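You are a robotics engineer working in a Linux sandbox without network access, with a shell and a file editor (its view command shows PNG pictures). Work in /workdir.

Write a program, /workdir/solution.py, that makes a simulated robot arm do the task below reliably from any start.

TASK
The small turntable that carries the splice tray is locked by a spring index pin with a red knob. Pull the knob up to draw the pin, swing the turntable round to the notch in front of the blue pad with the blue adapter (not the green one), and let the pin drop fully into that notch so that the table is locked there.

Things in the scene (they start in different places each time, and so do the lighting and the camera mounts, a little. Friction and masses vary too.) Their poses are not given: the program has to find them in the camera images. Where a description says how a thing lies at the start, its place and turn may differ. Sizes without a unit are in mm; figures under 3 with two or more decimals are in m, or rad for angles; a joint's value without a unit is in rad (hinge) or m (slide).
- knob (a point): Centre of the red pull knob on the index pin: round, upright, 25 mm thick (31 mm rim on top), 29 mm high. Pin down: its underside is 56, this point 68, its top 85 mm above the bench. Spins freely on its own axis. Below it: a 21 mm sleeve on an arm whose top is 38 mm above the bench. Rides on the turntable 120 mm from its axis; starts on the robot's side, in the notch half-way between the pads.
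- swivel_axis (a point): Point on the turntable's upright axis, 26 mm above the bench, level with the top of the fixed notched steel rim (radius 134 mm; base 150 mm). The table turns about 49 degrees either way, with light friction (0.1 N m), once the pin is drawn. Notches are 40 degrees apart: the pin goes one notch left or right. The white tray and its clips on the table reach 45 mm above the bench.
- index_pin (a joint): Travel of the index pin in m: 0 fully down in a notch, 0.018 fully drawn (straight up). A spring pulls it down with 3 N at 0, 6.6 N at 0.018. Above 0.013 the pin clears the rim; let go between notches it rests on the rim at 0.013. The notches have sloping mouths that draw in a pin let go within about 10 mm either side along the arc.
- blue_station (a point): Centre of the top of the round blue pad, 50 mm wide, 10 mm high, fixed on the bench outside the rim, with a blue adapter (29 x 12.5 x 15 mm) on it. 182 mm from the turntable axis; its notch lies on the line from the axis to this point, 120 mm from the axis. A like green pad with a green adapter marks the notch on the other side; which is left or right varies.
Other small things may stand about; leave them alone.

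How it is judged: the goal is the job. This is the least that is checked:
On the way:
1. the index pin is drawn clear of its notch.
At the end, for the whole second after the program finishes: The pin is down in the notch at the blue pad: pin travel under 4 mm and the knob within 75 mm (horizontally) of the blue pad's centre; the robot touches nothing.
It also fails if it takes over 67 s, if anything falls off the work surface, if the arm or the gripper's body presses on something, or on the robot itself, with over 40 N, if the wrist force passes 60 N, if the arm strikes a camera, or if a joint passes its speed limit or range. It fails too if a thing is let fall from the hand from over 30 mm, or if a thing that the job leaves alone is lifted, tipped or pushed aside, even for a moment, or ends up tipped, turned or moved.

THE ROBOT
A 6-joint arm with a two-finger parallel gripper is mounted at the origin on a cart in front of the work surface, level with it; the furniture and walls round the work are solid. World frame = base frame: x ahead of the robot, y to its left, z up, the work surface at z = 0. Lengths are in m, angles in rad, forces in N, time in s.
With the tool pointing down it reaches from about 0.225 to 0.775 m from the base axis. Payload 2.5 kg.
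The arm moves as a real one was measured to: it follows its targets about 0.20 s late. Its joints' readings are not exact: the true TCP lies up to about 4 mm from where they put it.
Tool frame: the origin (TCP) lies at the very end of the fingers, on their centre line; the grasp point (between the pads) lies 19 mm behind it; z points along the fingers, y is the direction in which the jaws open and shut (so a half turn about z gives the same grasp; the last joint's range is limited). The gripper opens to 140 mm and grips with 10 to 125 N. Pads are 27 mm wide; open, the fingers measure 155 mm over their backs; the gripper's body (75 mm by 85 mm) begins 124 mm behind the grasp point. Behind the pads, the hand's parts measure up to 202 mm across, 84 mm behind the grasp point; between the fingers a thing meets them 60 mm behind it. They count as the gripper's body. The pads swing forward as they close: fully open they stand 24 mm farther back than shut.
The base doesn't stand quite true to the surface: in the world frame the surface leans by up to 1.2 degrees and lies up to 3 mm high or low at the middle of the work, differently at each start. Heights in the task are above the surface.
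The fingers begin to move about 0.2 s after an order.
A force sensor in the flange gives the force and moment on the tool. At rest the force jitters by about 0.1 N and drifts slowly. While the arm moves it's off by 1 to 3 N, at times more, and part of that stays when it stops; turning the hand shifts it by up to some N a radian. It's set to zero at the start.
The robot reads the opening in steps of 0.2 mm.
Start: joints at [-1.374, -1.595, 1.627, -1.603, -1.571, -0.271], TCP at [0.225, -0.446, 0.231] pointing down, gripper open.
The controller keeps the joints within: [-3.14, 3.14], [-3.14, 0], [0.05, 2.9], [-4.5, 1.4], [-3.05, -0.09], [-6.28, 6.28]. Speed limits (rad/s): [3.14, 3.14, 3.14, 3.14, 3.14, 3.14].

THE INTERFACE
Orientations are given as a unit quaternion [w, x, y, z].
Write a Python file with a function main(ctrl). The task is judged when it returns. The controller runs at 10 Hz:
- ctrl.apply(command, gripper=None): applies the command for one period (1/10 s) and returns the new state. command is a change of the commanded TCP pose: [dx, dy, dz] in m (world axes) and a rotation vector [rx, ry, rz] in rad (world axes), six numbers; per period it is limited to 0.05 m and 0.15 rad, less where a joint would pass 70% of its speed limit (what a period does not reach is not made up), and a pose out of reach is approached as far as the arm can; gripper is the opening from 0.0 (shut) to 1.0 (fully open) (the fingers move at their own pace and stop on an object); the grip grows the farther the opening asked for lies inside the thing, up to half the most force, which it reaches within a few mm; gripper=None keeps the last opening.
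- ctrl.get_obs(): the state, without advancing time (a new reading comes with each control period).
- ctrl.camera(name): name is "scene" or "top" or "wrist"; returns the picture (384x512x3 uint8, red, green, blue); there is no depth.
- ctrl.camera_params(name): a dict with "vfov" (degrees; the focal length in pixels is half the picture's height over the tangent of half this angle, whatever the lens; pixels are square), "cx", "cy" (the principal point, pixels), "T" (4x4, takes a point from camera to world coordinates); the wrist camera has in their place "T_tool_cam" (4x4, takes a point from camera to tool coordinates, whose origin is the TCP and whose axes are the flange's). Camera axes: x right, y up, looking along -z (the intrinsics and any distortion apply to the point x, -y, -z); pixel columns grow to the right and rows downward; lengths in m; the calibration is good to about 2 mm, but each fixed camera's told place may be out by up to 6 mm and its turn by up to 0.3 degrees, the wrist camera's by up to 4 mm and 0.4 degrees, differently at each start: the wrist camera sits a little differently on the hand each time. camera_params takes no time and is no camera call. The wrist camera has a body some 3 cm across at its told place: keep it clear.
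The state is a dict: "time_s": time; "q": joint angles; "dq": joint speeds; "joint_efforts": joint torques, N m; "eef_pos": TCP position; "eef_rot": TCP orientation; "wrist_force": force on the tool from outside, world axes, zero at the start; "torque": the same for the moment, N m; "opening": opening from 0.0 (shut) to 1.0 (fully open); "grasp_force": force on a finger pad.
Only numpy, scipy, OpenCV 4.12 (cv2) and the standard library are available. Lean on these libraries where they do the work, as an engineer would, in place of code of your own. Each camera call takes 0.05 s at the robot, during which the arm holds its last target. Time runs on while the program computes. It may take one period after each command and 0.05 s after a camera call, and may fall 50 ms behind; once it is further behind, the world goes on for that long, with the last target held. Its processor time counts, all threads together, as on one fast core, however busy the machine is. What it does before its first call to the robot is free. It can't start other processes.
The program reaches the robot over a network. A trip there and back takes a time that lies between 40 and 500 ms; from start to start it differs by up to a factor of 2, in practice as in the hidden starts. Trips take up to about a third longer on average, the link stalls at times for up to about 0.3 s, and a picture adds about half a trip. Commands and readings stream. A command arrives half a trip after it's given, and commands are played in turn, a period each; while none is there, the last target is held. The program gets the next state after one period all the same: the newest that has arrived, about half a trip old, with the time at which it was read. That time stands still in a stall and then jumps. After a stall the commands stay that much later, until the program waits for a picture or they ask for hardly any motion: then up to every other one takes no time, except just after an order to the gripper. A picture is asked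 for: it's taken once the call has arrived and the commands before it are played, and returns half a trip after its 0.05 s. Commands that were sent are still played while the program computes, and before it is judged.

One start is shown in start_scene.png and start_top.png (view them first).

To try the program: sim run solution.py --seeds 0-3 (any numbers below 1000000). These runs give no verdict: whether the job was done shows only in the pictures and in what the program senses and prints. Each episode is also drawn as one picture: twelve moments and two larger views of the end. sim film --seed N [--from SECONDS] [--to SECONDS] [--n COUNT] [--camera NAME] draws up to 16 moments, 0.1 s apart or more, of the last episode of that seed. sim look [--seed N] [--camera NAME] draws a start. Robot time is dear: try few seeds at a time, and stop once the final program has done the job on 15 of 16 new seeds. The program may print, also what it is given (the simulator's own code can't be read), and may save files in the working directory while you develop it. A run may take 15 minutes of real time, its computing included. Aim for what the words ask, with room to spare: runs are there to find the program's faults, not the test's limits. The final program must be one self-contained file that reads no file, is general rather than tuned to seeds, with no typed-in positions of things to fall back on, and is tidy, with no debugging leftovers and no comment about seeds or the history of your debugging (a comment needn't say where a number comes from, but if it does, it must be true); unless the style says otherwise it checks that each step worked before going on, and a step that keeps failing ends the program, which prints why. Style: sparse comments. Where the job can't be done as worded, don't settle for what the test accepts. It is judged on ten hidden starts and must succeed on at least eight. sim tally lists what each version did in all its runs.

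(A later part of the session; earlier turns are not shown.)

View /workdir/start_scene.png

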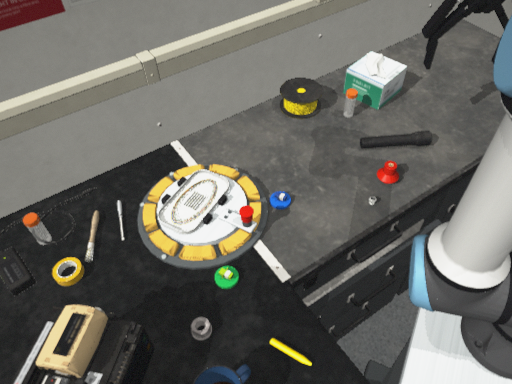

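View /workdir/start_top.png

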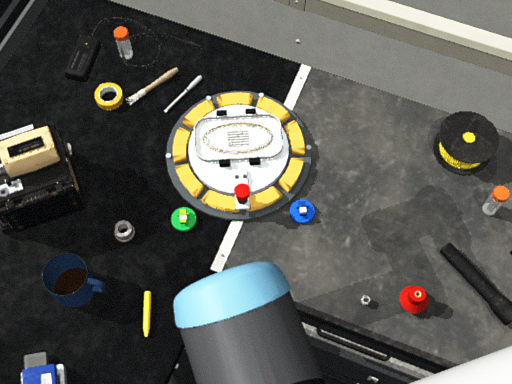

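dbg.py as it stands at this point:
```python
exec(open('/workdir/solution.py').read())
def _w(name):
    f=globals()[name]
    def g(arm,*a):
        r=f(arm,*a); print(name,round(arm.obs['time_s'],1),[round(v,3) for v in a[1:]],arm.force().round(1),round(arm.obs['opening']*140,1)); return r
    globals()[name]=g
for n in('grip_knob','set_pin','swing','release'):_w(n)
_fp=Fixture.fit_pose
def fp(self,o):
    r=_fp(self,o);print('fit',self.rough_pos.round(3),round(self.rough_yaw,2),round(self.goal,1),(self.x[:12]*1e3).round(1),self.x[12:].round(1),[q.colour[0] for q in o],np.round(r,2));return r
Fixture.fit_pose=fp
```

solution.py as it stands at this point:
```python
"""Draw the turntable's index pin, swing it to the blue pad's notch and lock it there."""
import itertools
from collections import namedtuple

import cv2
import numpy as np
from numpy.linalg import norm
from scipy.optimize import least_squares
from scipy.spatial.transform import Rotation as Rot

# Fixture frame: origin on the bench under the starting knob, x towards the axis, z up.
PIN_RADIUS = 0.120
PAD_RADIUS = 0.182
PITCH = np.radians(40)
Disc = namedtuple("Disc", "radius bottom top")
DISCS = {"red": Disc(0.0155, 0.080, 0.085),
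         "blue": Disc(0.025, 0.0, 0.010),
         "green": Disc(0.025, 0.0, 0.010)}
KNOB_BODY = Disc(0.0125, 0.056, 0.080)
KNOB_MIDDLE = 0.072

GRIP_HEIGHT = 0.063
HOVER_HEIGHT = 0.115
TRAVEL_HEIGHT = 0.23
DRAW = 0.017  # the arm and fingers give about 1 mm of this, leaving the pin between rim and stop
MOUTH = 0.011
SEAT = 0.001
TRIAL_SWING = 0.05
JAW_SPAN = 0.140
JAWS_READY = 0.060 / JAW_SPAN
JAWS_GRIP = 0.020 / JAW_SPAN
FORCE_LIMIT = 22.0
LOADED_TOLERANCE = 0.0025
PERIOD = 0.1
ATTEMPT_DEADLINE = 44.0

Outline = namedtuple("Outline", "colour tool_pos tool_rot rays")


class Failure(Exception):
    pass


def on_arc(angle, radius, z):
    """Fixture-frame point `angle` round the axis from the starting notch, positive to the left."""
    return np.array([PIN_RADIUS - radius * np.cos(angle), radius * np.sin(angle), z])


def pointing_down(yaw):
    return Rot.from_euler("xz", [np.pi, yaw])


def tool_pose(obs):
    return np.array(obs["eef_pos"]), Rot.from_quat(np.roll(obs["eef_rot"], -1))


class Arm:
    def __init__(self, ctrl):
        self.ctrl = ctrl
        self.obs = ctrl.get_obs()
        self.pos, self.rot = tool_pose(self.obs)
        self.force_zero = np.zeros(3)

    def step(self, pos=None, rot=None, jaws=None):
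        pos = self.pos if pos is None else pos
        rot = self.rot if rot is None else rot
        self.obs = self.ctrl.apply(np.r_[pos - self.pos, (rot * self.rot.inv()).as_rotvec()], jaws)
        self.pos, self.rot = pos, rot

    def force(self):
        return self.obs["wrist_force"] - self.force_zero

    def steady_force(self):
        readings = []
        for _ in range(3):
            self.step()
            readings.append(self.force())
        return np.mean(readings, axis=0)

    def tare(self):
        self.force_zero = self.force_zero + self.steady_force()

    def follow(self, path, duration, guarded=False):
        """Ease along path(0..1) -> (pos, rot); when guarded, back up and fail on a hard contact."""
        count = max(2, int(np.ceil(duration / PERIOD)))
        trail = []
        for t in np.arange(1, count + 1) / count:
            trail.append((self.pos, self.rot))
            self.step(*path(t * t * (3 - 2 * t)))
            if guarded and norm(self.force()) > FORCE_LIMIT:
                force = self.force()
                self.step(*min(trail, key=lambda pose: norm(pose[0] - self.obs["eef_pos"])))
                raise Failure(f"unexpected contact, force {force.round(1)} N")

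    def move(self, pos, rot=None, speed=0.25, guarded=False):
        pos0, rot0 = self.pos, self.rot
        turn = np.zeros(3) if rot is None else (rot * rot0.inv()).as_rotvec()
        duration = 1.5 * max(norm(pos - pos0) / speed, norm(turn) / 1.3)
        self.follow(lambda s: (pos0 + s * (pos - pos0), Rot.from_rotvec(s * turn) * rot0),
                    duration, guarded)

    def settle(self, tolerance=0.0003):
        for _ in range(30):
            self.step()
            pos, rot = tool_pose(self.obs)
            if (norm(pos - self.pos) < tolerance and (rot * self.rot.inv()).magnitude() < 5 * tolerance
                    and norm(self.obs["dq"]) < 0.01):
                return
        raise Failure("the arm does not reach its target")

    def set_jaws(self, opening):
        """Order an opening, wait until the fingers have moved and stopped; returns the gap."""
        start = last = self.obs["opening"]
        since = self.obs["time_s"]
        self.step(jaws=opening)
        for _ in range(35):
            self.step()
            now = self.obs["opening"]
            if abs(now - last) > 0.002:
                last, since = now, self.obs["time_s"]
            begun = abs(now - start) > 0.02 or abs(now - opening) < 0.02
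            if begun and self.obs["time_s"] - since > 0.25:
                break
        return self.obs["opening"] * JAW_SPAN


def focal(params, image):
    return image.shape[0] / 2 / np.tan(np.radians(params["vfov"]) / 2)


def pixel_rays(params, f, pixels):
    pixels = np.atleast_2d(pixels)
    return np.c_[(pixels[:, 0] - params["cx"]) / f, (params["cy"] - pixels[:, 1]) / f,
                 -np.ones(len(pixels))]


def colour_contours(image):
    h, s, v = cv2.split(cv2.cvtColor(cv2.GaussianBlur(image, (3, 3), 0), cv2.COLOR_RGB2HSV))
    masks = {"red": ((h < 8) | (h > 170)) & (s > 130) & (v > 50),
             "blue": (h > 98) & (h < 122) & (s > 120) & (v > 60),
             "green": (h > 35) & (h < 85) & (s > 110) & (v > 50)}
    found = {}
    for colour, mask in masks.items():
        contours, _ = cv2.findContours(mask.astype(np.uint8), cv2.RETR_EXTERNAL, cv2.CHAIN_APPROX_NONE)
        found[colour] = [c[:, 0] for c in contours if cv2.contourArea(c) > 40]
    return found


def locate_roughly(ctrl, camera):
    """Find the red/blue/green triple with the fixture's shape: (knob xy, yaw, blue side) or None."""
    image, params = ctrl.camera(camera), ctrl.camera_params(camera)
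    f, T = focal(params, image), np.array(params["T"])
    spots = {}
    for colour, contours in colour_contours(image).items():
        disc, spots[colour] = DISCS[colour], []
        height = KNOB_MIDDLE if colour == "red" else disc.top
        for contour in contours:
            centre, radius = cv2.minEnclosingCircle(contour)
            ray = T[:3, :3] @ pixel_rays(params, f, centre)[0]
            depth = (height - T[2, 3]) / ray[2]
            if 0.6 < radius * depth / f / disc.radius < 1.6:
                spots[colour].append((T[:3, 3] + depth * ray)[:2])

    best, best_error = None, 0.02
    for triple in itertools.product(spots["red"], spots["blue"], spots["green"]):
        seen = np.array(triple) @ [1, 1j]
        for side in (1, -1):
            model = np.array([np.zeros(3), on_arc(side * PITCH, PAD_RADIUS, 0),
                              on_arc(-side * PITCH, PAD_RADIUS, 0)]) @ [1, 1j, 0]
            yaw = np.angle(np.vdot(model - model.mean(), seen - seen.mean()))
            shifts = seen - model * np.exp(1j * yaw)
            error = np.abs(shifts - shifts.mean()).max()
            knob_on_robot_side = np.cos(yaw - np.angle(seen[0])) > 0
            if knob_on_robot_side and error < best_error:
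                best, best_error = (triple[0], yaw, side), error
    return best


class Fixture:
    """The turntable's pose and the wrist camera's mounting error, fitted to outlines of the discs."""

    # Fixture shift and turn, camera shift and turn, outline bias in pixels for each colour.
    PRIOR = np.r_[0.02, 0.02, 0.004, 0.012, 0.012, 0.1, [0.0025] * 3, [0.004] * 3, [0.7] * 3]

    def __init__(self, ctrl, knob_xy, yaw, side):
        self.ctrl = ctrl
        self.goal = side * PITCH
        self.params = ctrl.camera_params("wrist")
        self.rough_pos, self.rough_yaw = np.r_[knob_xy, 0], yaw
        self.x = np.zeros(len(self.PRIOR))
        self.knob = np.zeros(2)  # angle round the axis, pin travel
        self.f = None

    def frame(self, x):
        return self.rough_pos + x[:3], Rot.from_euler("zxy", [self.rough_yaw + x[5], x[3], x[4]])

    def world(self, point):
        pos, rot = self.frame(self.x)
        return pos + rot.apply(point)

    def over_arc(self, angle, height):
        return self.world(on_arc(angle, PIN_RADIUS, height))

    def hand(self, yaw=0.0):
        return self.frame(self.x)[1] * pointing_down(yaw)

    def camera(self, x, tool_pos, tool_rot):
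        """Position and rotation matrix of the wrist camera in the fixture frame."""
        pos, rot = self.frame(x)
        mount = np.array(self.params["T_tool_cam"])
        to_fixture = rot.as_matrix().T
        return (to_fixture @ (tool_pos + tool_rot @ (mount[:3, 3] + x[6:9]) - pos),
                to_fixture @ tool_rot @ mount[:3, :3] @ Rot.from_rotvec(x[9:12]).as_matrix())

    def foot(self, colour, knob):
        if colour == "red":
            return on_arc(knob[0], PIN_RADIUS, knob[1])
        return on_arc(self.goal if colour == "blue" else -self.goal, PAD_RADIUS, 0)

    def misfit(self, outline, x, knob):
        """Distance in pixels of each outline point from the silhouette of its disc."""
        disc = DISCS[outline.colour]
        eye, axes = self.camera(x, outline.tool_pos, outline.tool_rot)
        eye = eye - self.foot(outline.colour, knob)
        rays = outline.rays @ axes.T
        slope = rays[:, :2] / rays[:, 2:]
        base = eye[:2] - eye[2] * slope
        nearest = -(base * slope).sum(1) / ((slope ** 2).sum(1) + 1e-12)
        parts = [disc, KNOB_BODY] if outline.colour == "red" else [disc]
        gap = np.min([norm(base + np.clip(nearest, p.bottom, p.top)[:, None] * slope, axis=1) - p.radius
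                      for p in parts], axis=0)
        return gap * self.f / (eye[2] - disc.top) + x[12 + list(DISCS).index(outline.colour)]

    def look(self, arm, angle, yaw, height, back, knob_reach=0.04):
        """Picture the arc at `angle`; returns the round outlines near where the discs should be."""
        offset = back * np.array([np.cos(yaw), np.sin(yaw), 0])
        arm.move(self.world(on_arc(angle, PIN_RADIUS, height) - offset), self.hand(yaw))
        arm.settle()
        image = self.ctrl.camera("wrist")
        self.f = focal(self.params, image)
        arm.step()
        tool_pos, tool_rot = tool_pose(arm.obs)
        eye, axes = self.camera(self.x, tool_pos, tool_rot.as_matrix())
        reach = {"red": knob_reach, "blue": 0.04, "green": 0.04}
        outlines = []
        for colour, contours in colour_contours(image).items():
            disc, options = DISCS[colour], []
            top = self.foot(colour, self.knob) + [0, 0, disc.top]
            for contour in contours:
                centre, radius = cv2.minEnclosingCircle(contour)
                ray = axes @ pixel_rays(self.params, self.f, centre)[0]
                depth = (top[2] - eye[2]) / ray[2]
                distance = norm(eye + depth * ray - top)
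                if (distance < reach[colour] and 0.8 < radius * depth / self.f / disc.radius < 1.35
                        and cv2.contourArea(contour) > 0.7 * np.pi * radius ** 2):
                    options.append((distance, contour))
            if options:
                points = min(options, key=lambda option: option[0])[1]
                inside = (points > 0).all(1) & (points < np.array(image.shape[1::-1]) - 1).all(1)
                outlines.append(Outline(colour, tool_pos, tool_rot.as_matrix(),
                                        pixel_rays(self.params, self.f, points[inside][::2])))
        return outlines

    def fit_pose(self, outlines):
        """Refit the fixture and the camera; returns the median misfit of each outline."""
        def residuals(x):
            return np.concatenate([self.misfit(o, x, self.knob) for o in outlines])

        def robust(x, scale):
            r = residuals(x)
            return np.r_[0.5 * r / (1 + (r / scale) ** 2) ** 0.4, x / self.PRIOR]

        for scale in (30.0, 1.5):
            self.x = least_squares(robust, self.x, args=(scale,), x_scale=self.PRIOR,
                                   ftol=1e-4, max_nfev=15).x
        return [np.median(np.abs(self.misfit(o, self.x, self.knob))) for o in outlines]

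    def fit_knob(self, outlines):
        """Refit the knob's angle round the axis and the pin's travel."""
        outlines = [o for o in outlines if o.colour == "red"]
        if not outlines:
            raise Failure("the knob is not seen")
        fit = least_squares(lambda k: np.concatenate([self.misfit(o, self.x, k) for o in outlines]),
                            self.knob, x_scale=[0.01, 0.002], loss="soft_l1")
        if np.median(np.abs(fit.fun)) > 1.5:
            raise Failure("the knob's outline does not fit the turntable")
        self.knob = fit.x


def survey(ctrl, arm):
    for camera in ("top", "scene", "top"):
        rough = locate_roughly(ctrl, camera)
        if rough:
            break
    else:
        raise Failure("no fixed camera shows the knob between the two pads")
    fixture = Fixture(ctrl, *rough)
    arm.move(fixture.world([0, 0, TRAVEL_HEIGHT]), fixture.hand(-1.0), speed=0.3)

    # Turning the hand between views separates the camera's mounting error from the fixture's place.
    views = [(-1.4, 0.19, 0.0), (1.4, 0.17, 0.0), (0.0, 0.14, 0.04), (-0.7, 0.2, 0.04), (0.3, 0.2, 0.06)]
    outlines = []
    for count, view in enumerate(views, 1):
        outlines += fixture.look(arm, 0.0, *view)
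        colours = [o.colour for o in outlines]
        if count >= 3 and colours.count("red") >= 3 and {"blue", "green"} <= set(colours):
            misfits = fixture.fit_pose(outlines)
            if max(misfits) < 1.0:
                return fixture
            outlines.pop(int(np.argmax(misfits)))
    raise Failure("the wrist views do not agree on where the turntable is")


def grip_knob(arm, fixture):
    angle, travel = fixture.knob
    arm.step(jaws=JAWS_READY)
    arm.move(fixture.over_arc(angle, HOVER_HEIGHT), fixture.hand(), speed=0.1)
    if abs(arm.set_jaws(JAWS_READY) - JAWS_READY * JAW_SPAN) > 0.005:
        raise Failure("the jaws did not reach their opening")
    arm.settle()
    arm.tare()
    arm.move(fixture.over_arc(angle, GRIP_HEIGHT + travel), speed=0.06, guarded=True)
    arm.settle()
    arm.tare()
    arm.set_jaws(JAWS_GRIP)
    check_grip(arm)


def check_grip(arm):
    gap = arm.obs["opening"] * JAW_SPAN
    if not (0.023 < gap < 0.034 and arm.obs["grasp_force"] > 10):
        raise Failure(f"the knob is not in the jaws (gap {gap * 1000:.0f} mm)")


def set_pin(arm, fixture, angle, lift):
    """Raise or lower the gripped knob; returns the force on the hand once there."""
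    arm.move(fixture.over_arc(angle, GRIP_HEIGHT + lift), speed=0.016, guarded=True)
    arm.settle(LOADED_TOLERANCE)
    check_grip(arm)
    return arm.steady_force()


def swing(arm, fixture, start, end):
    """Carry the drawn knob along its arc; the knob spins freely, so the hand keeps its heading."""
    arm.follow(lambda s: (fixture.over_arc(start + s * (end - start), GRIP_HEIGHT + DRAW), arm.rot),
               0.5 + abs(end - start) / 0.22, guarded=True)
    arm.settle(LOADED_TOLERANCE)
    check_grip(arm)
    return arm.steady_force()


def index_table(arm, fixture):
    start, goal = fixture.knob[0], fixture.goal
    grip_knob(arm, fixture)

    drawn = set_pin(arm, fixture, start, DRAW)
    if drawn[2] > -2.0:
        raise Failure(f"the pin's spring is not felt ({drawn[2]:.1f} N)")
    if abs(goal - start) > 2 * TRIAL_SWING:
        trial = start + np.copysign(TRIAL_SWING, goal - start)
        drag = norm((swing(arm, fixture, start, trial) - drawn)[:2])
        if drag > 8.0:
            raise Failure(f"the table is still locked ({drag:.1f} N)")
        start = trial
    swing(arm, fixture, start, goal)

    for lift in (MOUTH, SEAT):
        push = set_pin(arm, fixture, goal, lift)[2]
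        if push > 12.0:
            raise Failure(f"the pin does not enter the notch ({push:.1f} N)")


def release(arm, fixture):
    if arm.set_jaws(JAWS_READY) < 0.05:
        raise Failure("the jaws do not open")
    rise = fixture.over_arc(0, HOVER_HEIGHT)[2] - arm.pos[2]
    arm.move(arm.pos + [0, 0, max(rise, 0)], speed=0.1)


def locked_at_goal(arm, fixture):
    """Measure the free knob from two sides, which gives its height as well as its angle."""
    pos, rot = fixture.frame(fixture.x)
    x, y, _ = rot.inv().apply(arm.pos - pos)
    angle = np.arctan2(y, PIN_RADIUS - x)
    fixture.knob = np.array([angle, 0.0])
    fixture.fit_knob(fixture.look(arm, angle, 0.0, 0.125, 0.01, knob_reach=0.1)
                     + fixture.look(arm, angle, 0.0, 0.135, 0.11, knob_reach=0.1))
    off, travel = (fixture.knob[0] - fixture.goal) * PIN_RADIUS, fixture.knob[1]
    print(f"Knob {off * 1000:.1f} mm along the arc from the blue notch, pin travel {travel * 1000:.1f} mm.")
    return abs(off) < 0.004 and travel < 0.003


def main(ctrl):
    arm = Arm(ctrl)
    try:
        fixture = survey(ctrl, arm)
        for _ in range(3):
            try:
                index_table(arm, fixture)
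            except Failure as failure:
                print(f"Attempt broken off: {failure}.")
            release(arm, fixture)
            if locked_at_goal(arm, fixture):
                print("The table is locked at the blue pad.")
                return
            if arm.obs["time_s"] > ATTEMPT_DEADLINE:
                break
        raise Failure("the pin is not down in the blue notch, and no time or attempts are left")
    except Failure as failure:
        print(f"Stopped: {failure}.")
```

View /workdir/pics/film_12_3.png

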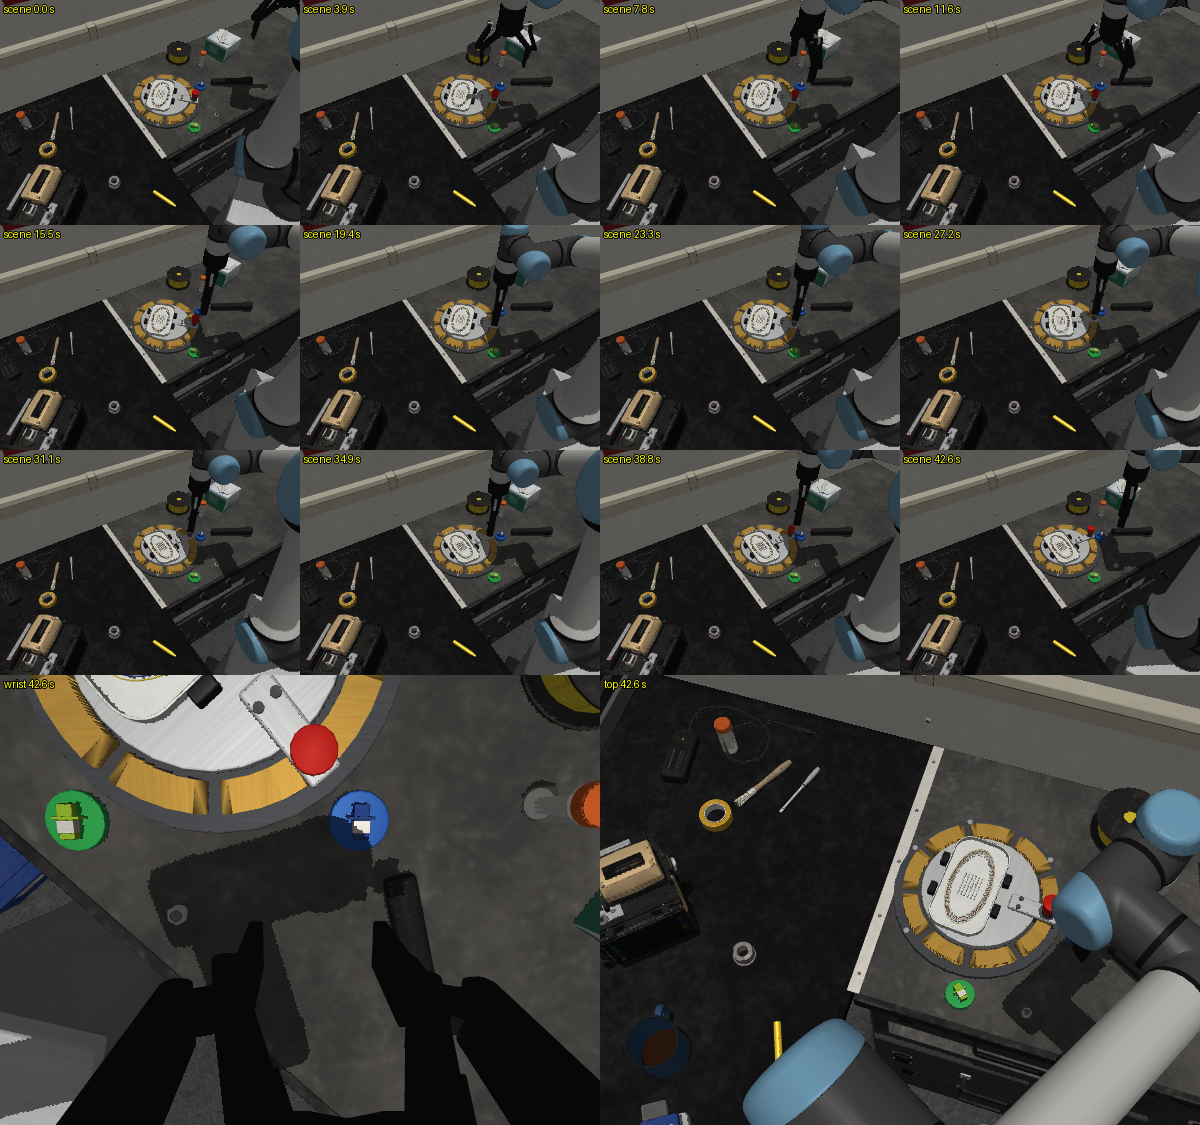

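```bash
cd /workdir; python3 - <<'E'
s=open('solution.py').read()
def rep(a,b):
    global s
    assert s.count(a)==1,a
    s=s.replace(a,b)
rep('(s > 130) & (v > 50)','(s > 130) & (v > 38)')
rep('(s > 120) & (v > 60)','(s > 120) & (v > 50)')
rep('(s > 110) & (v > 50)','(s > 110) & (v > 42)')
rep('0.135, 0.11,','0.15, 0.11,')
rep('travel < 0.003','travel < 0.0035')
rep('''        arm.move(self.world(on_arc(angle, PIN_RADIUS, height) - offset), self.hand(yaw))''','''        arm.move(self.world(on_arc(angle, PIN_RADIUS, height) - offset), self.hand(yaw))''')
open('solution.py','w').write(s)
E
cat > fault.py <<'E'
exec(open('/workdir/dbg.py').read())
_it=index_table; _n=[0]
def index_table(arm,fx):
    _n[0]+=1; g=fx.goal
    if _n[0]==1: fx.goal=g*0.7
    try: _it(arm,fx)
    finally: fx.goal=g
E
sim run fault.py --seeds 4-4; sim run dbg.py --seeds 5-7
```

```text
seed 4: ran (64.55 s)
  peaks (forces smoothed over 0.04 s; joint_speed as a share of its limit): {'wrist_N': 26.18, 'joint_speed': 0.4}
  printed:
    fit [0.441 0.027 0.   ] -0.1 0.7 [ 8.2  0.9  2.  -1.3  4.7 14.9 -0.1  0.4  0.8  2.2 -0.8 -0.4] [1.5 0.5 1.3] ['r', 'b', 'g', 'r', 'b', 'g', 'r', 'b', 'g'] [0.29 0.49 0.33 0.26 0.28 0.57 0.28 0.29 0.37]
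    grip_knob 21.5 [] [-2.1  0.2  6.5] 26.7
    set_pin 24.2 [np.float64(0.0), 0.017] [ 2.4 -0.6 -7.6] 26.7
    swing 26.1 [np.float64(0.0), np.float64(0.05)] [ 2.5 -1.3 -7.4] 26.7
    swing 29.8 [np.float64(0.05), np.float64(0.489)] [ 2.5 -3.  -7.9] 26.7
    set_pin 31.5 [np.float64(0.489), 0.011] [-4.7  3.1 25.2] 26.7
    Attempt broken off: the pin does not enter the notch (24.7 N).
    release 33.5 [] [-0.3 -0.3 -0.8] 59.9
    Knob -23.9 mm along the arc from the blue notch, pin travel 11.9 mm.
    grip_knob 45.5 [] [-0.2 -0.3  4.7] 26.7
    set_pin 47.2 [np.float64(0.499), 0.017] [ 2.8 -1.3 -7.3] 26.7
    swing 49.2 [np.float64(0.499), np.float64(0.549)] [ 1.8 -2.2 -7.3] 26.7
    swing 51.4 [np.float64(0.549), np.float64(0.698)] [ 1.6 -2.9 -7.4] 26.7
    set_pin 53.2 [np.float64(0.698), 0.011] [ 1.4 -2.7 -5.8] 26.7
    set_pin 55.4 [np.float64(0.698), 0.001] [ 0.8 -1.9 -4. ] 26.7
    release 57.6 [] [-0.3 -0.1 -0.3] 59.9
    Knob 0.2 mm along the arc from the blue notch, pin travel -1.3 mm.
    The table is locked at the blue pad.
seed 4 drawn, picture: /workdir/pics/film_13_4.png
1 run
seed 5: ran (42.82 s)
  peaks (forces smoothed over 0.04 s; joint_speed as a share of its limit): {'wrist_N': 7.52, 'joint_speed': 0.4}
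  printed:
    fit [0.483 0.072 0.   ] -0.23 -0.7 [ 4.7  4.5  1.5 17.5 -6.3 15.1 -1.9 -0.6  0.6  0.1  0.2  0.6] [1.2 1.  0.6] ['r', 'b', 'g', 'r', 'b', 'g', 'r', 'b', 'g'] [0.37 0.29 0.36 0.41 0.37 0.27 0.32 0.36 0.36]
    grip_knob 21.2 [] [-2.1  0.1  6. ] 26.5
    set_pin 23.8 [np.float64(0.0), 0.017] [ 2.1 -0.2 -7.8] 26.5
    swing 25.6 [np.float64(0.0), np.float64(-0.05)] [ 2.3  0.4 -7.6] 26.5
    swing 30.0 [np.float64(-0.05), np.float64(-0.698)] [-1.1  0.7 -7.1] 26.5
    set_pin 31.8 [np.float64(-0.698), 0.011] [-1.2  0.7 -5.9] 26.5
    set_pin 33.9 [np.float64(-0.698), 0.001] [-1.4 -0.1 -4.2] 26.5
    release 36.0 [] [-0.5 -0.1 -1. ] 59.9
    Knob 0.6 mm along the arc from the blue notch, pin travel -2.0 mm.
    The table is locked at the blue pad.
seed 6: ran (37.75 s)
  peaks (forces smoothed over 0.04 s; joint_speed as a share of its limit): {'wrist_N': 7.36, 'joint_speed': 0.4}
  printed:
    fit [ 0.445 -0.168  0.   ] 0.19 -0.7 [-2.3  3.5  5.8  2.3  6.5  1.4  0.8 -0.5  2.3  2.7 -0.6 -0.6] [1.3 0.9 1. ] ['r', 'b', 'g', 'r', 'b', 'g', 'r', 'b', 'g'] [0.35 0.26 0.43 0.43 0.36 0.24 0.33 0.3  0.4 ]
    grip_knob 18.1 [] [-1.2 -0.2  5.4] 26.5
    set_pin 20.6 [np.float64(0.0), 0.017] [ 2.  -0.2 -7.3] 26.3
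    swing 22.2 [np.float64(0.0), np.float64(-0.05)] [ 1.3  1.7 -7.3] 26.3
    swing 26.6 [np.float64(-0.05), np.float64(-0.698)] [-2.5 -0.7 -7.3] 26.3
    set_pin 28.1 [np.float64(-0.698), 0.011] [-2.2 -1.  -5.7] 26.3
    set_pin 30.0 [np.float64(-0.698), 0.001] [-2.  -1.3 -3.8] 26.3
    release 31.9 [] [-0.4  0.4 -0.3] 59.9
    Knob 0.6 mm along the arc from the blue notch, pin travel -0.1 mm.
    The table is locked at the blue pad.
seed 7: ran (41.94 s)
  peaks (forces smoothed over 0.04 s; joint_speed as a share of its limit): {'wrist_N': 7.96, 'joint_speed': 0.4}
  printed:
    fit [ 0.543 -0.037  0.   ] -0.72 0.7 [  0.6   0.7   3.5  15.5 -14.4  17.9   0.3   1.6   1.4   4.9   1.   -1.1] [1.2 0.4 1.2] ['r', 'b', 'g', 'r', 'b', 'g', 'r', 'b', 'g'] [0.54 0.36 0.3  0.32 0.28 0.48 0.22 0.35 0.31]
    grip_knob 20.6 [] [-1.4  1.   5.3] 26.5
    set_pin 23.2 [np.float64(0.0), 0.017] [ 2.4 -0.7 -7. ] 26.5
    swing 25.1 [np.float64(0.0), np.float64(0.05)] [ 0.9 -2.2 -6.9] 26.5
    swing 29.6 [np.float64(0.05), np.float64(0.698)] [-0.3 -3.5 -7.1] 26.5
    set_pin 31.3 [np.float64(0.698), 0.011] [ 0.  -3.6 -5.8] 26.5
    set_pin 33.4 [np.float64(0.698), 0.001] [-0.1 -3.3 -3.6] 26.5
    release 35.4 [] [ 0.   0.2 -0.4] 59.9
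    Knob -0.0 mm along the arc from the blue notch, pin travel -2.2 mm.
    The table is locked at the blue pad.
seed 5 drawn, picture: /workdir/pics/film_16_5.png
seed 6 drawn, picture: /workdir/pics/film_16_6.png
seed 7 drawn, picture: /workdir/pics/film_16_7.png
3 run
```

```bash
cd /workdir; sed -i 's/travel < 0.0035/travel < 0.002/; s/ATTEMPT_DEADLINE = 44.0/ATTEMPT_DEADLINE = 42.0/; s/arm.move(self.world(on_arc(angle, PIN_RADIUS, height) - offset), self.hand(yaw))/arm.move(self.world(on_arc(angle, PIN_RADIUS, height) - offset), self.hand(yaw))/' solution.py; sim run solution.py --seeds 100-107
```

```text
seed 100: ran (37.91 s)
  peaks (forces smoothed over 0.04 s; joint_speed as a share of its limit): {'wrist_N': 7.43, 'joint_speed': 0.4}
  printed:
    Knob 0.8 mm along the arc from the blue notch, pin travel -1.8 mm.
    The table is locked at the blue pad.
seed 101: ran (40.22 s)
  peaks (forces smoothed over 0.04 s; joint_speed as a share of its limit): {'wrist_N': 7.29, 'joint_speed': 0.4}
  printed:
    Knob 0.8 mm along the arc from the blue notch, pin travel -0.6 mm.
    The table is locked at the blue pad.
seed 102: ran (39.59 s, 0.06 s of it while the program computed)
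  peaks (forces smoothed over 0.04 s; joint_speed as a share of its limit): {'wrist_N': 7.59, 'joint_speed': 0.4}
  printed:
    Knob 0.6 mm along the arc from the blue notch, pin travel -1.4 mm.
    The table is locked at the blue pad.
seed 103: ran (43.13 s, 0.11 s of it while the program computed)
  peaks (forces smoothed over 0.04 s; joint_speed as a share of its limit): {'wrist_N': 7.54, 'joint_speed': 0.4}
  printed:
    Knob -0.4 mm along the arc from the blue notch, pin travel -1.4 mm.
    The table is locked at the blue pad.
seed 104: ran (40.2 s)
  peaks (forces smoothed over 0.04 s; joint_speed as a share of its limit): {'wrist_N': 7.68, 'joint_speed': 0.4}
  printed:
    Knob -0.1 mm along the arc from the blue notch, pin travel -1.8 mm.
    The table is locked at the blue pad.
seed 105: ran (40.52 s)
  peaks (forces smoothed over 0.04 s; joint_speed as a share of its limit): {'wrist_N': 8.12, 'joint_speed': 0.4}
  printed:
    Knob -0.2 mm along the arc from the blue notch, pin travel -1.8 mm.
    The table is locked at the blue pad.
seed 106: ran (42.33 s)
  peaks (forces smoothed over 0.04 s; joint_speed as a share of its limit): {'wrist_N': 7.48, 'joint_speed': 0.4}
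  printed:
    Knob -0.4 mm along the arc from the blue notch, pin travel -1.4 mm.
    The table is locked at the blue pad.
seed 107: ran (40.52 s)
  peaks (forces smoothed over 0.04 s; joint_speed as a share of its limit): {'wrist_N': 8.02, 'joint_speed': 0.4}
  printed:
    Knob -0.0 mm along the arc from the blue notch, pin travel -1.5 mm.
    The table is locked at the blue pad.
seed 100 drawn, picture: /workdir/pics/film_24_100.png
seed 101 drawn, picture: /workdir/pics/film_24_101.png
seed 102 drawn, picture: /workdir/pics/film_24_102.png
seed 103 drawn, picture: /workdir/pics/film_24_103.png
seed 104 drawn, picture: /workdir/pics/film_24_104.png
seed 105 drawn, picture: /workdir/pics/film_24_105.png
seed 106 drawn, picture: /workdir/pics/film_24_106.png
seed 107 drawn, picture: /workdir/pics/film_24_107.png
8 run
```

```bash
cd /workdir; sim run solution.py --seeds 108-115 | grep -v drawn; python3 - <<'E'
import cv2,glob,numpy as np
T=[]
for s in range(100,116):
    im=cv2.imread(sorted(glob.glob('pics/film_*_%d.png'%s))[-1]); t=cv2.resize(im[675:,:600],(400,300),interpolation=cv2.INTER_AREA); cv2.putText(t,str(s),(340,290),0,.7,(0,255,255),2);T.append(t)
cv2.imwrite('a.png',np.vstack([np.hstack(T[i:i+4]) for i in range(0,16,4)]))
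E
sim tally; cat solution.py
```

View /workdir/a.png

```text
seed 108: ran (38.63 s, 0.13 s of it while the program computed)
  peaks (forces smoothed over 0.04 s; joint_speed as a share of its limit): {'wrist_N': 7.46, 'joint_speed': 0.4}
  printed:
    Knob 0.8 mm along the arc from the blue notch, pin travel -0.4 mm.
    The table is locked at the blue pad.
seed 109: ran (44.13 s)
  peaks (forces smoothed over 0.04 s; joint_speed as a share of its limit): {'wrist_N': 7.49, 'joint_speed': 0.4}
  printed:
    Knob 0.5 mm along the arc from the blue notch, pin travel -0.4 mm.
    The table is locked at the blue pad.
seed 110: ran (42.4 s)
  peaks (forces smoothed over 0.04 s; joint_speed as a share of its limit): {'wrist_N': 7.77, 'joint_speed': 0.4}
  printed:
    Knob -0.2 mm along the arc from the blue notch, pin travel -1.7 mm.
    The table is locked at the blue pad.
seed 111: ran (37.02 s)
  peaks (forces smoothed over 0.04 s; joint_speed as a share of its limit): {'wrist_N': 7.37, 'joint_speed': 0.4}
  printed:
    Knob 0.6 mm along the arc from the blue notch, pin travel -0.1 mm.
    The table is locked at the blue pad.
seed 112: ran (40.05 s)
  peaks (forces smoothed over 0.04 s; joint_speed as a share of its limit): {'wrist_N': 8.02, 'joint_speed': 0.4}
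  printed:
    Knob -0.1 mm along the arc from the blue notch, pin travel -1.5 mm.
    The table is locked at the blue pad.
seed 113: ran (38.91 s)
  peaks (forces smoothed over 0.04 s; joint_speed as a share of its limit): {'wrist_N': 7.16, 'joint_speed': 0.4}
  printed:
    Knob 0.7 mm along the arc from the blue notch, pin travel -1.2 mm.
    The table is locked at the blue pad.
seed 114: ran (41.06 s)
  peaks (forces smoothed over 0.04 s; joint_speed as a share of its limit): {'wrist_N': 7.51, 'joint_speed': 0.4}
  printed:
    Knob 0.6 mm along the arc from the blue notch, pin travel -0.2 mm.
    The table is locked at the blue pad.
seed 115: ran (40.3 s)
  peaks (forces smoothed over 0.04 s; joint_speed as a share of its limit): {'wrist_N': 7.54, 'joint_speed': 0.39}
  printed:
    Knob 0.6 mm along the arc from the blue notch, pin travel -0.6 mm.
    The table is locked at the blue pad.
8 run
version 1, probe.py: 4 runs, on seeds 0-3; peak wrist force 0 N, highest fall 0 mm, largest shift of a thing to be left alone 0 mm
version 2, exp.py: 2 runs, on seeds 0-1; peak wrist force 1 N, highest fall 0 mm, largest shift of a thing to be left alone 0 mm
version 3, exp2.py: 2 runs, on seeds 1-2; peak wrist force 13 N, highest fall 0 mm, largest shift of a thing to be left alone 0 mm
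version 4, dbg.py: 7 runs, on seeds 0-3,5-7; peak wrist force 8 N, highest fall 0 mm, largest shift of a thing to be left alone 0 mm
version 5, fault.py: 1 runs, on seeds 4; peak wrist force 26 N, highest fall 0 mm, largest shift of a thing to be left alone 0 mm
version 6, solution.py as it stands: 16 runs, on seeds 100-115; peak wrist force 8 N, highest fall 0 mm, largest shift of a thing to be left alone 0 mm
"""Draw the turntable's index pin, swing it to the blue pad's notch and lock it there."""
import itertools
from collections import namedtuple

import cv2
import numpy as np
from numpy.linalg import norm
from scipy.optimize import least_squares
from scipy.spatial.transform import Rotation as Rot

# Fixture frame: origin on the bench under the starting knob, x towards the axis, z up.
PIN_RADIUS = 0.120
PAD_RADIUS = 0.182
PITCH = np.radians(40)
Disc = namedtuple("Disc", "radius bottom top")
DISCS = {"red": Disc(0.0155, 0.080, 0.085),
         "blue": Disc(0.025, 0.0, 0.010),
         "green": Disc(0.025, 0.0, 0.010)}
KNOB_BODY = Disc(0.0125, 0.056, 0.080)
KNOB_MIDDLE = 0.072

GRIP_HEIGHT = 0.063
HOVER_HEIGHT = 0.115
TRAVEL_HEIGHT = 0.23
DRAW = 0.017  # the arm and fingers give about 1 mm of this, leaving the pin between rim and stop
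MOUTH = 0.011
SEAT = 0.001
TRIAL_SWING = 0.05
JAW_SPAN = 0.140
JAWS_READY = 0.060 / JAW_SPAN
JAWS_GRIP = 0.020 / JAW_SPAN
FORCE_LIMIT = 22.0
LOADED_TOLERANCE = 0.0025
PERIOD = 0.1
ATTEMPT_DEADLINE = 42.0

Outline = namedtuple("Outline", "colour tool_pos tool_rot rays")


class Failure(Exception):
    pass


def on_arc(angle, radius, z):
    """Fixture-frame point `angle` round the axis from the starting notch, positive to the left."""
    return np.array([PIN_RADIUS - radius * np.cos(angle), radius * np.sin(angle), z])


def pointing_down(yaw):
    return Rot.from_euler("xz", [np.pi, yaw])


def tool_pose(obs):
    return np.array(obs["eef_pos"]), Rot.from_quat(np.roll(obs["eef_rot"], -1))


class Arm:
    def __init__(self, ctrl):
        self.ctrl = ctrl
        self.obs = ctrl.get_obs()
        self.pos, self.rot = tool_pose(self.obs)
        self.force_zero = np.zeros(3)

    def step(self, pos=None, rot=None, jaws=None):
        pos = self.pos if pos is None else pos
        rot = self.rot if rot is None else rot
        self.obs = self.ctrl.apply(np.r_[pos - self.pos, (rot * self.rot.inv()).as_rotvec()], jaws)
        self.pos, self.rot = pos, rot

    def force(self):
        return self.obs["wrist_force"] - self.force_zero

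    def steady_force(self):
        readings = []
        for _ in range(3):
            self.step()
            readings.append(self.force())
        return np.mean(readings, axis=0)

    def tare(self):
        self.force_zero = self.force_zero + self.steady_force()

    def follow(self, path, duration, guarded=False):
        """Ease along path(0..1) -> (pos, rot); when guarded, back up and fail on a hard contact."""
        count = max(2, int(np.ceil(duration / PERIOD)))
        trail = []
        for t in np.arange(1, count + 1) / count:
            trail.append((self.pos, self.rot))
            self.step(*path(t * t * (3 - 2 * t)))
            if guarded and norm(self.force()) > FORCE_LIMIT:
                force = self.force()
                self.step(*min(trail, key=lambda pose: norm(pose[0] - self.obs["eef_pos"])))
                raise Failure(f"unexpected contact, force {force.round(1)} N")

    def move(self, pos, rot=None, speed=0.25, guarded=False):
        pos0, rot0 = self.pos, self.rot
        turn = np.zeros(3) if rot is None else (rot * rot0.inv()).as_rotvec()
        duration = 1.5 * max(norm(pos - pos0) / speed, norm(turn) / 1.3)
        self.follow(lambda s: (pos0 + s * (pos - pos0), Rot.from_rotvec(s * turn) * rot0),
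                    duration, guarded)

    def settle(self, tolerance=0.0003):
        for _ in range(30):
            self.step()
            pos, rot = tool_pose(self.obs)
            if (norm(pos - self.pos) < tolerance and (rot * self.rot.inv()).magnitude() < 5 * tolerance
                    and norm(self.obs["dq"]) < 0.01):
                return
        raise Failure("the arm does not reach its target")

    def set_jaws(self, opening):
        """Order an opening, wait until the fingers have moved and stopped; returns the gap."""
        start = last = self.obs["opening"]
        since = self.obs["time_s"]
        self.step(jaws=opening)
        for _ in range(35):
            self.step()
            now = self.obs["opening"]
            if abs(now - last) > 0.002:
                last, since = now, self.obs["time_s"]
            begun = abs(now - start) > 0.02 or abs(now - opening) < 0.02
            if begun and self.obs["time_s"] - since > 0.25:
                break
        return self.obs["opening"] * JAW_SPAN


def focal(params, image):
    return image.shape[0] / 2 / np.tan(np.radians(params["vfov"]) / 2)


def pixel_rays(params, f, pixels):
    pixels = np.atleast_2d(pixels)
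    return np.c_[(pixels[:, 0] - params["cx"]) / f, (params["cy"] - pixels[:, 1]) / f,
                 -np.ones(len(pixels))]


def colour_contours(image):
    h, s, v = cv2.split(cv2.cvtColor(cv2.GaussianBlur(image, (3, 3), 0), cv2.COLOR_RGB2HSV))
    masks = {"red": ((h < 8) | (h > 170)) & (s > 130) & (v > 38),
             "blue": (h > 98) & (h < 122) & (s > 120) & (v > 50),
             "green": (h > 35) & (h < 85) & (s > 110) & (v > 42)}
    found = {}
    for colour, mask in masks.items():
        contours, _ = cv2.findContours(mask.astype(np.uint8), cv2.RETR_EXTERNAL, cv2.CHAIN_APPROX_NONE)
        found[colour] = [c[:, 0] for c in contours if cv2.contourArea(c) > 40]
    return found


def locate_roughly(ctrl, camera):
    """Find the red/blue/green triple with the fixture's shape: (knob xy, yaw, blue side) or None."""
    image, params = ctrl.camera(camera), ctrl.camera_params(camera)
    f, T = focal(params, image), np.array(params["T"])
    spots = {}
    for colour, contours in colour_contours(image).items():
        disc, spots[colour] = DISCS[colour], []
        height = KNOB_MIDDLE if colour == "red" else disc.top
        for contour in contours:
            centre, radius = cv2.minEnclosingCircle(contour)
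            ray = T[:3, :3] @ pixel_rays(params, f, centre)[0]
            depth = (height - T[2, 3]) / ray[2]
            if 0.6 < radius * depth / f / disc.radius < 1.6:
                spots[colour].append((T[:3, 3] + depth * ray)[:2])

    best, best_error = None, 0.02
    for triple in itertools.product(spots["red"], spots["blue"], spots["green"]):
        seen = np.array(triple) @ [1, 1j]
        for side in (1, -1):
            model = np.array([np.zeros(3), on_arc(side * PITCH, PAD_RADIUS, 0),
                              on_arc(-side * PITCH, PAD_RADIUS, 0)]) @ [1, 1j, 0]
            yaw = np.angle(np.vdot(model - model.mean(), seen - seen.mean()))
            shifts = seen - model * np.exp(1j * yaw)
            error = np.abs(shifts - shifts.mean()).max()
            knob_on_robot_side = np.cos(yaw - np.angle(seen[0])) > 0
            if knob_on_robot_side and error < best_error:
                best, best_error = (triple[0], yaw, side), error
    return best


class Fixture:
    """The turntable's pose and the wrist camera's mounting error, fitted to outlines of the discs."""

    # Fixture shift and turn, camera shift and turn, outline bias in pixels for each colour.
    PRIOR = np.r_[0.02, 0.02, 0.004, 0.012, 0.012, 0.1, [0.0025] * 3, [0.004] * 3, [0.7] * 3]

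    def __init__(self, ctrl, knob_xy, yaw, side):
        self.ctrl = ctrl
        self.goal = side * PITCH
        self.params = ctrl.camera_params("wrist")
        self.rough_pos, self.rough_yaw = np.r_[knob_xy, 0], yaw
        self.x = np.zeros(len(self.PRIOR))
        self.knob = np.zeros(2)  # angle round the axis, pin travel
        self.f = None

    def frame(self, x):
        return self.rough_pos + x[:3], Rot.from_euler("zxy", [self.rough_yaw + x[5], x[3], x[4]])

    def world(self, point):
        pos, rot = self.frame(self.x)
        return pos + rot.apply(point)

    def over_arc(self, angle, height):
        return self.world(on_arc(angle, PIN_RADIUS, height))

    def hand(self, yaw=0.0):
        return self.frame(self.x)[1] * pointing_down(yaw)

    def camera(self, x, tool_pos, tool_rot):
        """Position and rotation matrix of the wrist camera in the fixture frame."""
        pos, rot = self.frame(x)
        mount = np.array(self.params["T_tool_cam"])
        to_fixture = rot.as_matrix().T
        return (to_fixture @ (tool_pos + tool_rot @ (mount[:3, 3] + x[6:9]) - pos),
                to_fixture @ tool_rot @ mount[:3, :3] @ Rot.from_rotvec(x[9:12]).as_matrix())

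    def foot(self, colour, knob):
        if colour == "red":
            return on_arc(knob[0], PIN_RADIUS, knob[1])
        return on_arc(self.goal if colour == "blue" else -self.goal, PAD_RADIUS, 0)

    def misfit(self, outline, x, knob):
        """Distance in pixels of each outline point from the silhouette of its disc."""
        disc = DISCS[outline.colour]
        eye, axes = self.camera(x, outline.tool_pos, outline.tool_rot)
        eye = eye - self.foot(outline.colour, knob)
        rays = outline.rays @ axes.T
        slope = rays[:, :2] / rays[:, 2:]
        base = eye[:2] - eye[2] * slope
        nearest = -(base * slope).sum(1) / ((slope ** 2).sum(1) + 1e-12)
        parts = [disc, KNOB_BODY] if outline.colour == "red" else [disc]
        gap = np.min([norm(base + np.clip(nearest, p.bottom, p.top)[:, None] * slope, axis=1) - p.radius
                      for p in parts], axis=0)
        return gap * self.f / (eye[2] - disc.top) + x[12 + list(DISCS).index(outline.colour)]

    def look(self, arm, angle, yaw, height, back, knob_reach=0.04):
        """Picture the arc at `angle`; returns the round outlines near where the discs should be."""
        offset = back * np.array([np.cos(yaw), np.sin(yaw), 0])
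        arm.move(self.world(on_arc(angle, PIN_RADIUS, height) - offset), self.hand(yaw))
        arm.settle()
        image = self.ctrl.camera("wrist")
        self.f = focal(self.params, image)
        arm.step()
        tool_pos, tool_rot = tool_pose(arm.obs)
        eye, axes = self.camera(self.x, tool_pos, tool_rot.as_matrix())
        reach = {"red": knob_reach, "blue": 0.04, "green": 0.04}
        outlines = []
        for colour, contours in colour_contours(image).items():
            disc, options = DISCS[colour], []
            top = self.foot(colour, self.knob) + [0, 0, disc.top]
            for contour in contours:
                centre, radius = cv2.minEnclosingCircle(contour)
                ray = axes @ pixel_rays(self.params, self.f, centre)[0]
                depth = (top[2] - eye[2]) / ray[2]
                distance = norm(eye + depth * ray - top)
                if (distance < reach[colour] and 0.8 < radius * depth / self.f / disc.radius < 1.35
                        and cv2.contourArea(contour) > 0.7 * np.pi * radius ** 2):
                    options.append((distance, contour))
            if options:
                points = min(options, key=lambda option: option[0])[1]
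                inside = (points > 0).all(1) & (points < np.array(image.shape[1::-1]) - 1).all(1)
                outlines.append(Outline(colour, tool_pos, tool_rot.as_matrix(),
                                        pixel_rays(self.params, self.f, points[inside][::2])))
        return outlines

    def fit_pose(self, outlines):
        """Refit the fixture and the camera; returns the median misfit of each outline."""
        def residuals(x):
            return np.concatenate([self.misfit(o, x, self.knob) for o in outlines])

        def robust(x, scale):
            r = residuals(x)
            return np.r_[0.5 * r / (1 + (r / scale) ** 2) ** 0.4, x / self.PRIOR]

        for scale in (30.0, 1.5):
            self.x = least_squares(robust, self.x, args=(scale,), x_scale=self.PRIOR,
                                   ftol=1e-4, max_nfev=15).x
        return [np.median(np.abs(self.misfit(o, self.x, self.knob))) for o in outlines]

    def fit_knob(self, outlines):
        """Refit the knob's angle round the axis and the pin's travel."""
        outlines = [o for o in outlines if o.colour == "red"]
        if not outlines:
            raise Failure("the knob is not seen")
        fit = least_squares(lambda k: np.concatenate([self.misfit(o, self.x, k) for o in outlines]),
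                            self.knob, x_scale=[0.01, 0.002], loss="soft_l1")
        if np.median(np.abs(fit.fun)) > 1.5:
            raise Failure("the knob's outline does not fit the turntable")
        self.knob = fit.x


def survey(ctrl, arm):
    for camera in ("top", "scene", "top"):
        rough = locate_roughly(ctrl, camera)
        if rough:
            break
    else:
        raise Failure("no fixed camera shows the knob between the two pads")
    fixture = Fixture(ctrl, *rough)
    arm.move(fixture.world([0, 0, TRAVEL_HEIGHT]), fixture.hand(-1.0), speed=0.3)

    # Turning the hand between views separates the camera's mounting error from the fixture's place.
    views = [(-1.4, 0.19, 0.0), (1.4, 0.17, 0.0), (0.0, 0.14, 0.04), (-0.7, 0.2, 0.04), (0.3, 0.2, 0.06)]
    outlines = []
    for count, view in enumerate(views, 1):
        outlines += fixture.look(arm, 0.0, *view)
        colours = [o.colour for o in outlines]
        if count >= 3 and colours.count("red") >= 3 and {"blue", "green"} <= set(colours):
            misfits = fixture.fit_pose(outlines)
            if max(misfits) < 1.0:
                return fixture
            outlines.pop(int(np.argmax(misfits)))
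    raise Failure("the wrist views do not agree on where the turntable is")


def grip_knob(arm, fixture):
    angle, travel = fixture.knob
    arm.step(jaws=JAWS_READY)
    arm.move(fixture.over_arc(angle, HOVER_HEIGHT), fixture.hand(), speed=0.1)
    if abs(arm.set_jaws(JAWS_READY) - JAWS_READY * JAW_SPAN) > 0.005:
        raise Failure("the jaws did not reach their opening")
    arm.settle()
    arm.tare()
    arm.move(fixture.over_arc(angle, GRIP_HEIGHT + travel), speed=0.06, guarded=True)
    arm.settle()
    arm.tare()
    arm.set_jaws(JAWS_GRIP)
    check_grip(arm)


def check_grip(arm):
    gap = arm.obs["opening"] * JAW_SPAN
    if not (0.023 < gap < 0.034 and arm.obs["grasp_force"] > 10):
        raise Failure(f"the knob is not in the jaws (gap {gap * 1000:.0f} mm)")


def set_pin(arm, fixture, angle, lift):
    """Raise or lower the gripped knob; returns the force on the hand once there."""
    arm.move(fixture.over_arc(angle, GRIP_HEIGHT + lift), speed=0.016, guarded=True)
    arm.settle(LOADED_TOLERANCE)
    check_grip(arm)
    return arm.steady_force()


def swing(arm, fixture, start, end):
    """Carry the drawn knob along its arc; the knob spins freely, so the hand keeps its heading."""
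    arm.follow(lambda s: (fixture.over_arc(start + s * (end - start), GRIP_HEIGHT + DRAW), arm.rot),
               0.5 + abs(end - start) / 0.22, guarded=True)
    arm.settle(LOADED_TOLERANCE)
    check_grip(arm)
    return arm.steady_force()


def index_table(arm, fixture):
    start, goal = fixture.knob[0], fixture.goal
    grip_knob(arm, fixture)

    drawn = set_pin(arm, fixture, start, DRAW)
    if drawn[2] > -2.0:
        raise Failure(f"the pin's spring is not felt ({drawn[2]:.1f} N)")
    if abs(goal - start) > 2 * TRIAL_SWING:
        trial = start + np.copysign(TRIAL_SWING, goal - start)
        drag = norm((swing(arm, fixture, start, trial) - drawn)[:2])
        if drag > 8.0:
            raise Failure(f"the table is still locked ({drag:.1f} N)")
        start = trial
    swing(arm, fixture, start, goal)

    for lift in (MOUTH, SEAT):
        push = set_pin(arm, fixture, goal, lift)[2]
        if push > 12.0:
            raise Failure(f"the pin does not enter the notch ({push:.1f} N)")


def release(arm, fixture):
    if arm.set_jaws(JAWS_READY) < 0.05:
        raise Failure("the jaws do not open")
    rise = fixture.over_arc(0, HOVER_HEIGHT)[2] - arm.pos[2]
    arm.move(arm.pos + [0, 0, max(rise, 0)], speed=0.1)


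def locked_at_goal(arm, fixture):
    """Measure the free knob from two sides, which gives its height as well as its angle."""
    pos, rot = fixture.frame(fixture.x)
    x, y, _ = rot.inv().apply(arm.pos - pos)
    angle = np.arctan2(y, PIN_RADIUS - x)
    fixture.knob = np.array([angle, 0.0])
    fixture.fit_knob(fixture.look(arm, angle, 0.0, 0.125, 0.01, knob_reach=0.1)
                     + fixture.look(arm, angle, 0.0, 0.15, 0.11, knob_reach=0.1))
    off, travel = (fixture.knob[0] - fixture.goal) * PIN_RADIUS, fixture.knob[1]
    print(f"Knob {off * 1000:.1f} mm along the arc from the blue notch, pin travel {travel * 1000:.1f} mm.")
    return abs(off) < 0.004 and travel < 0.002


def main(ctrl):
    arm = Arm(ctrl)
    try:
        fixture = survey(ctrl, arm)
        for _ in range(3):
            try:
                index_table(arm, fixture)
            except Failure as failure:
                print(f"Attempt broken off: {failure}.")
            release(arm, fixture)
            if locked_at_goal(arm, fixture):
                print("The table is locked at the blue pad.")
                return
            if arm.obs["time_s"] > ATTEMPT_DEADLINE:
                break
        raise Failure("the pin is not down in the blue notch, and no time or attempts are left")
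    except Failure as failure:
        print(f"Stopped: {failure}.")
```

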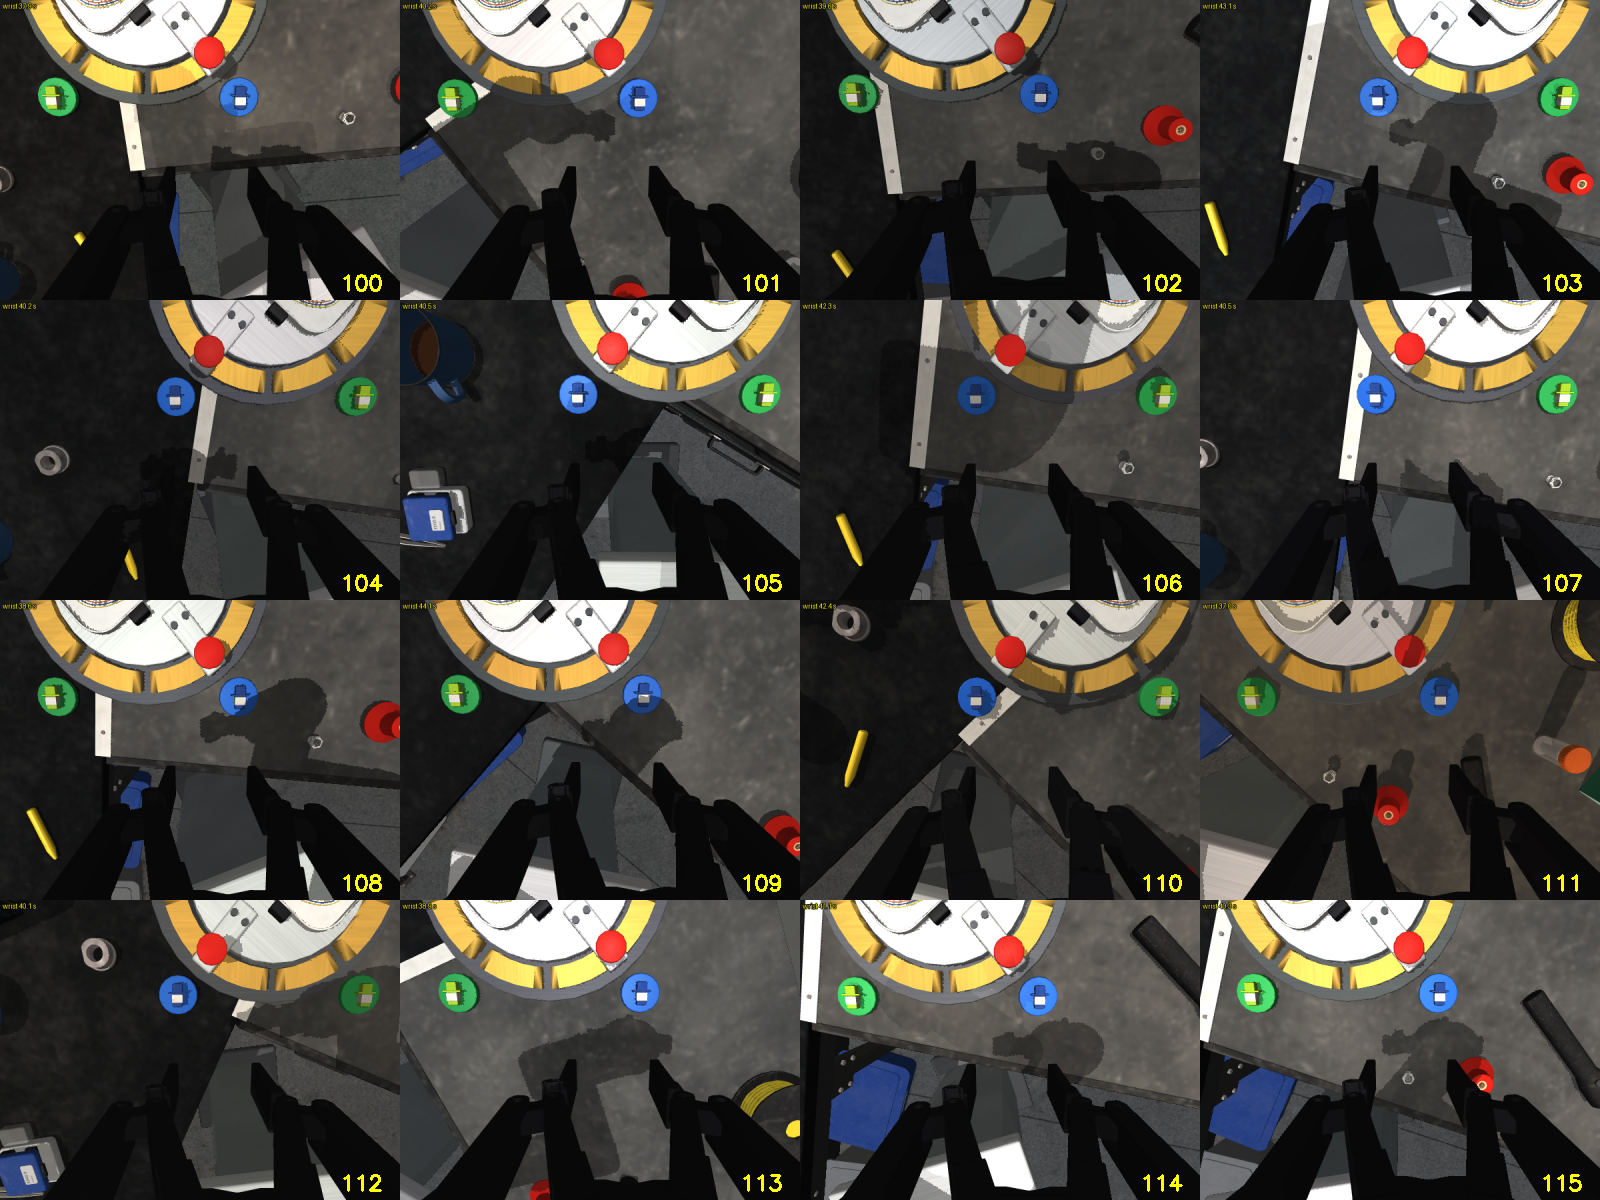

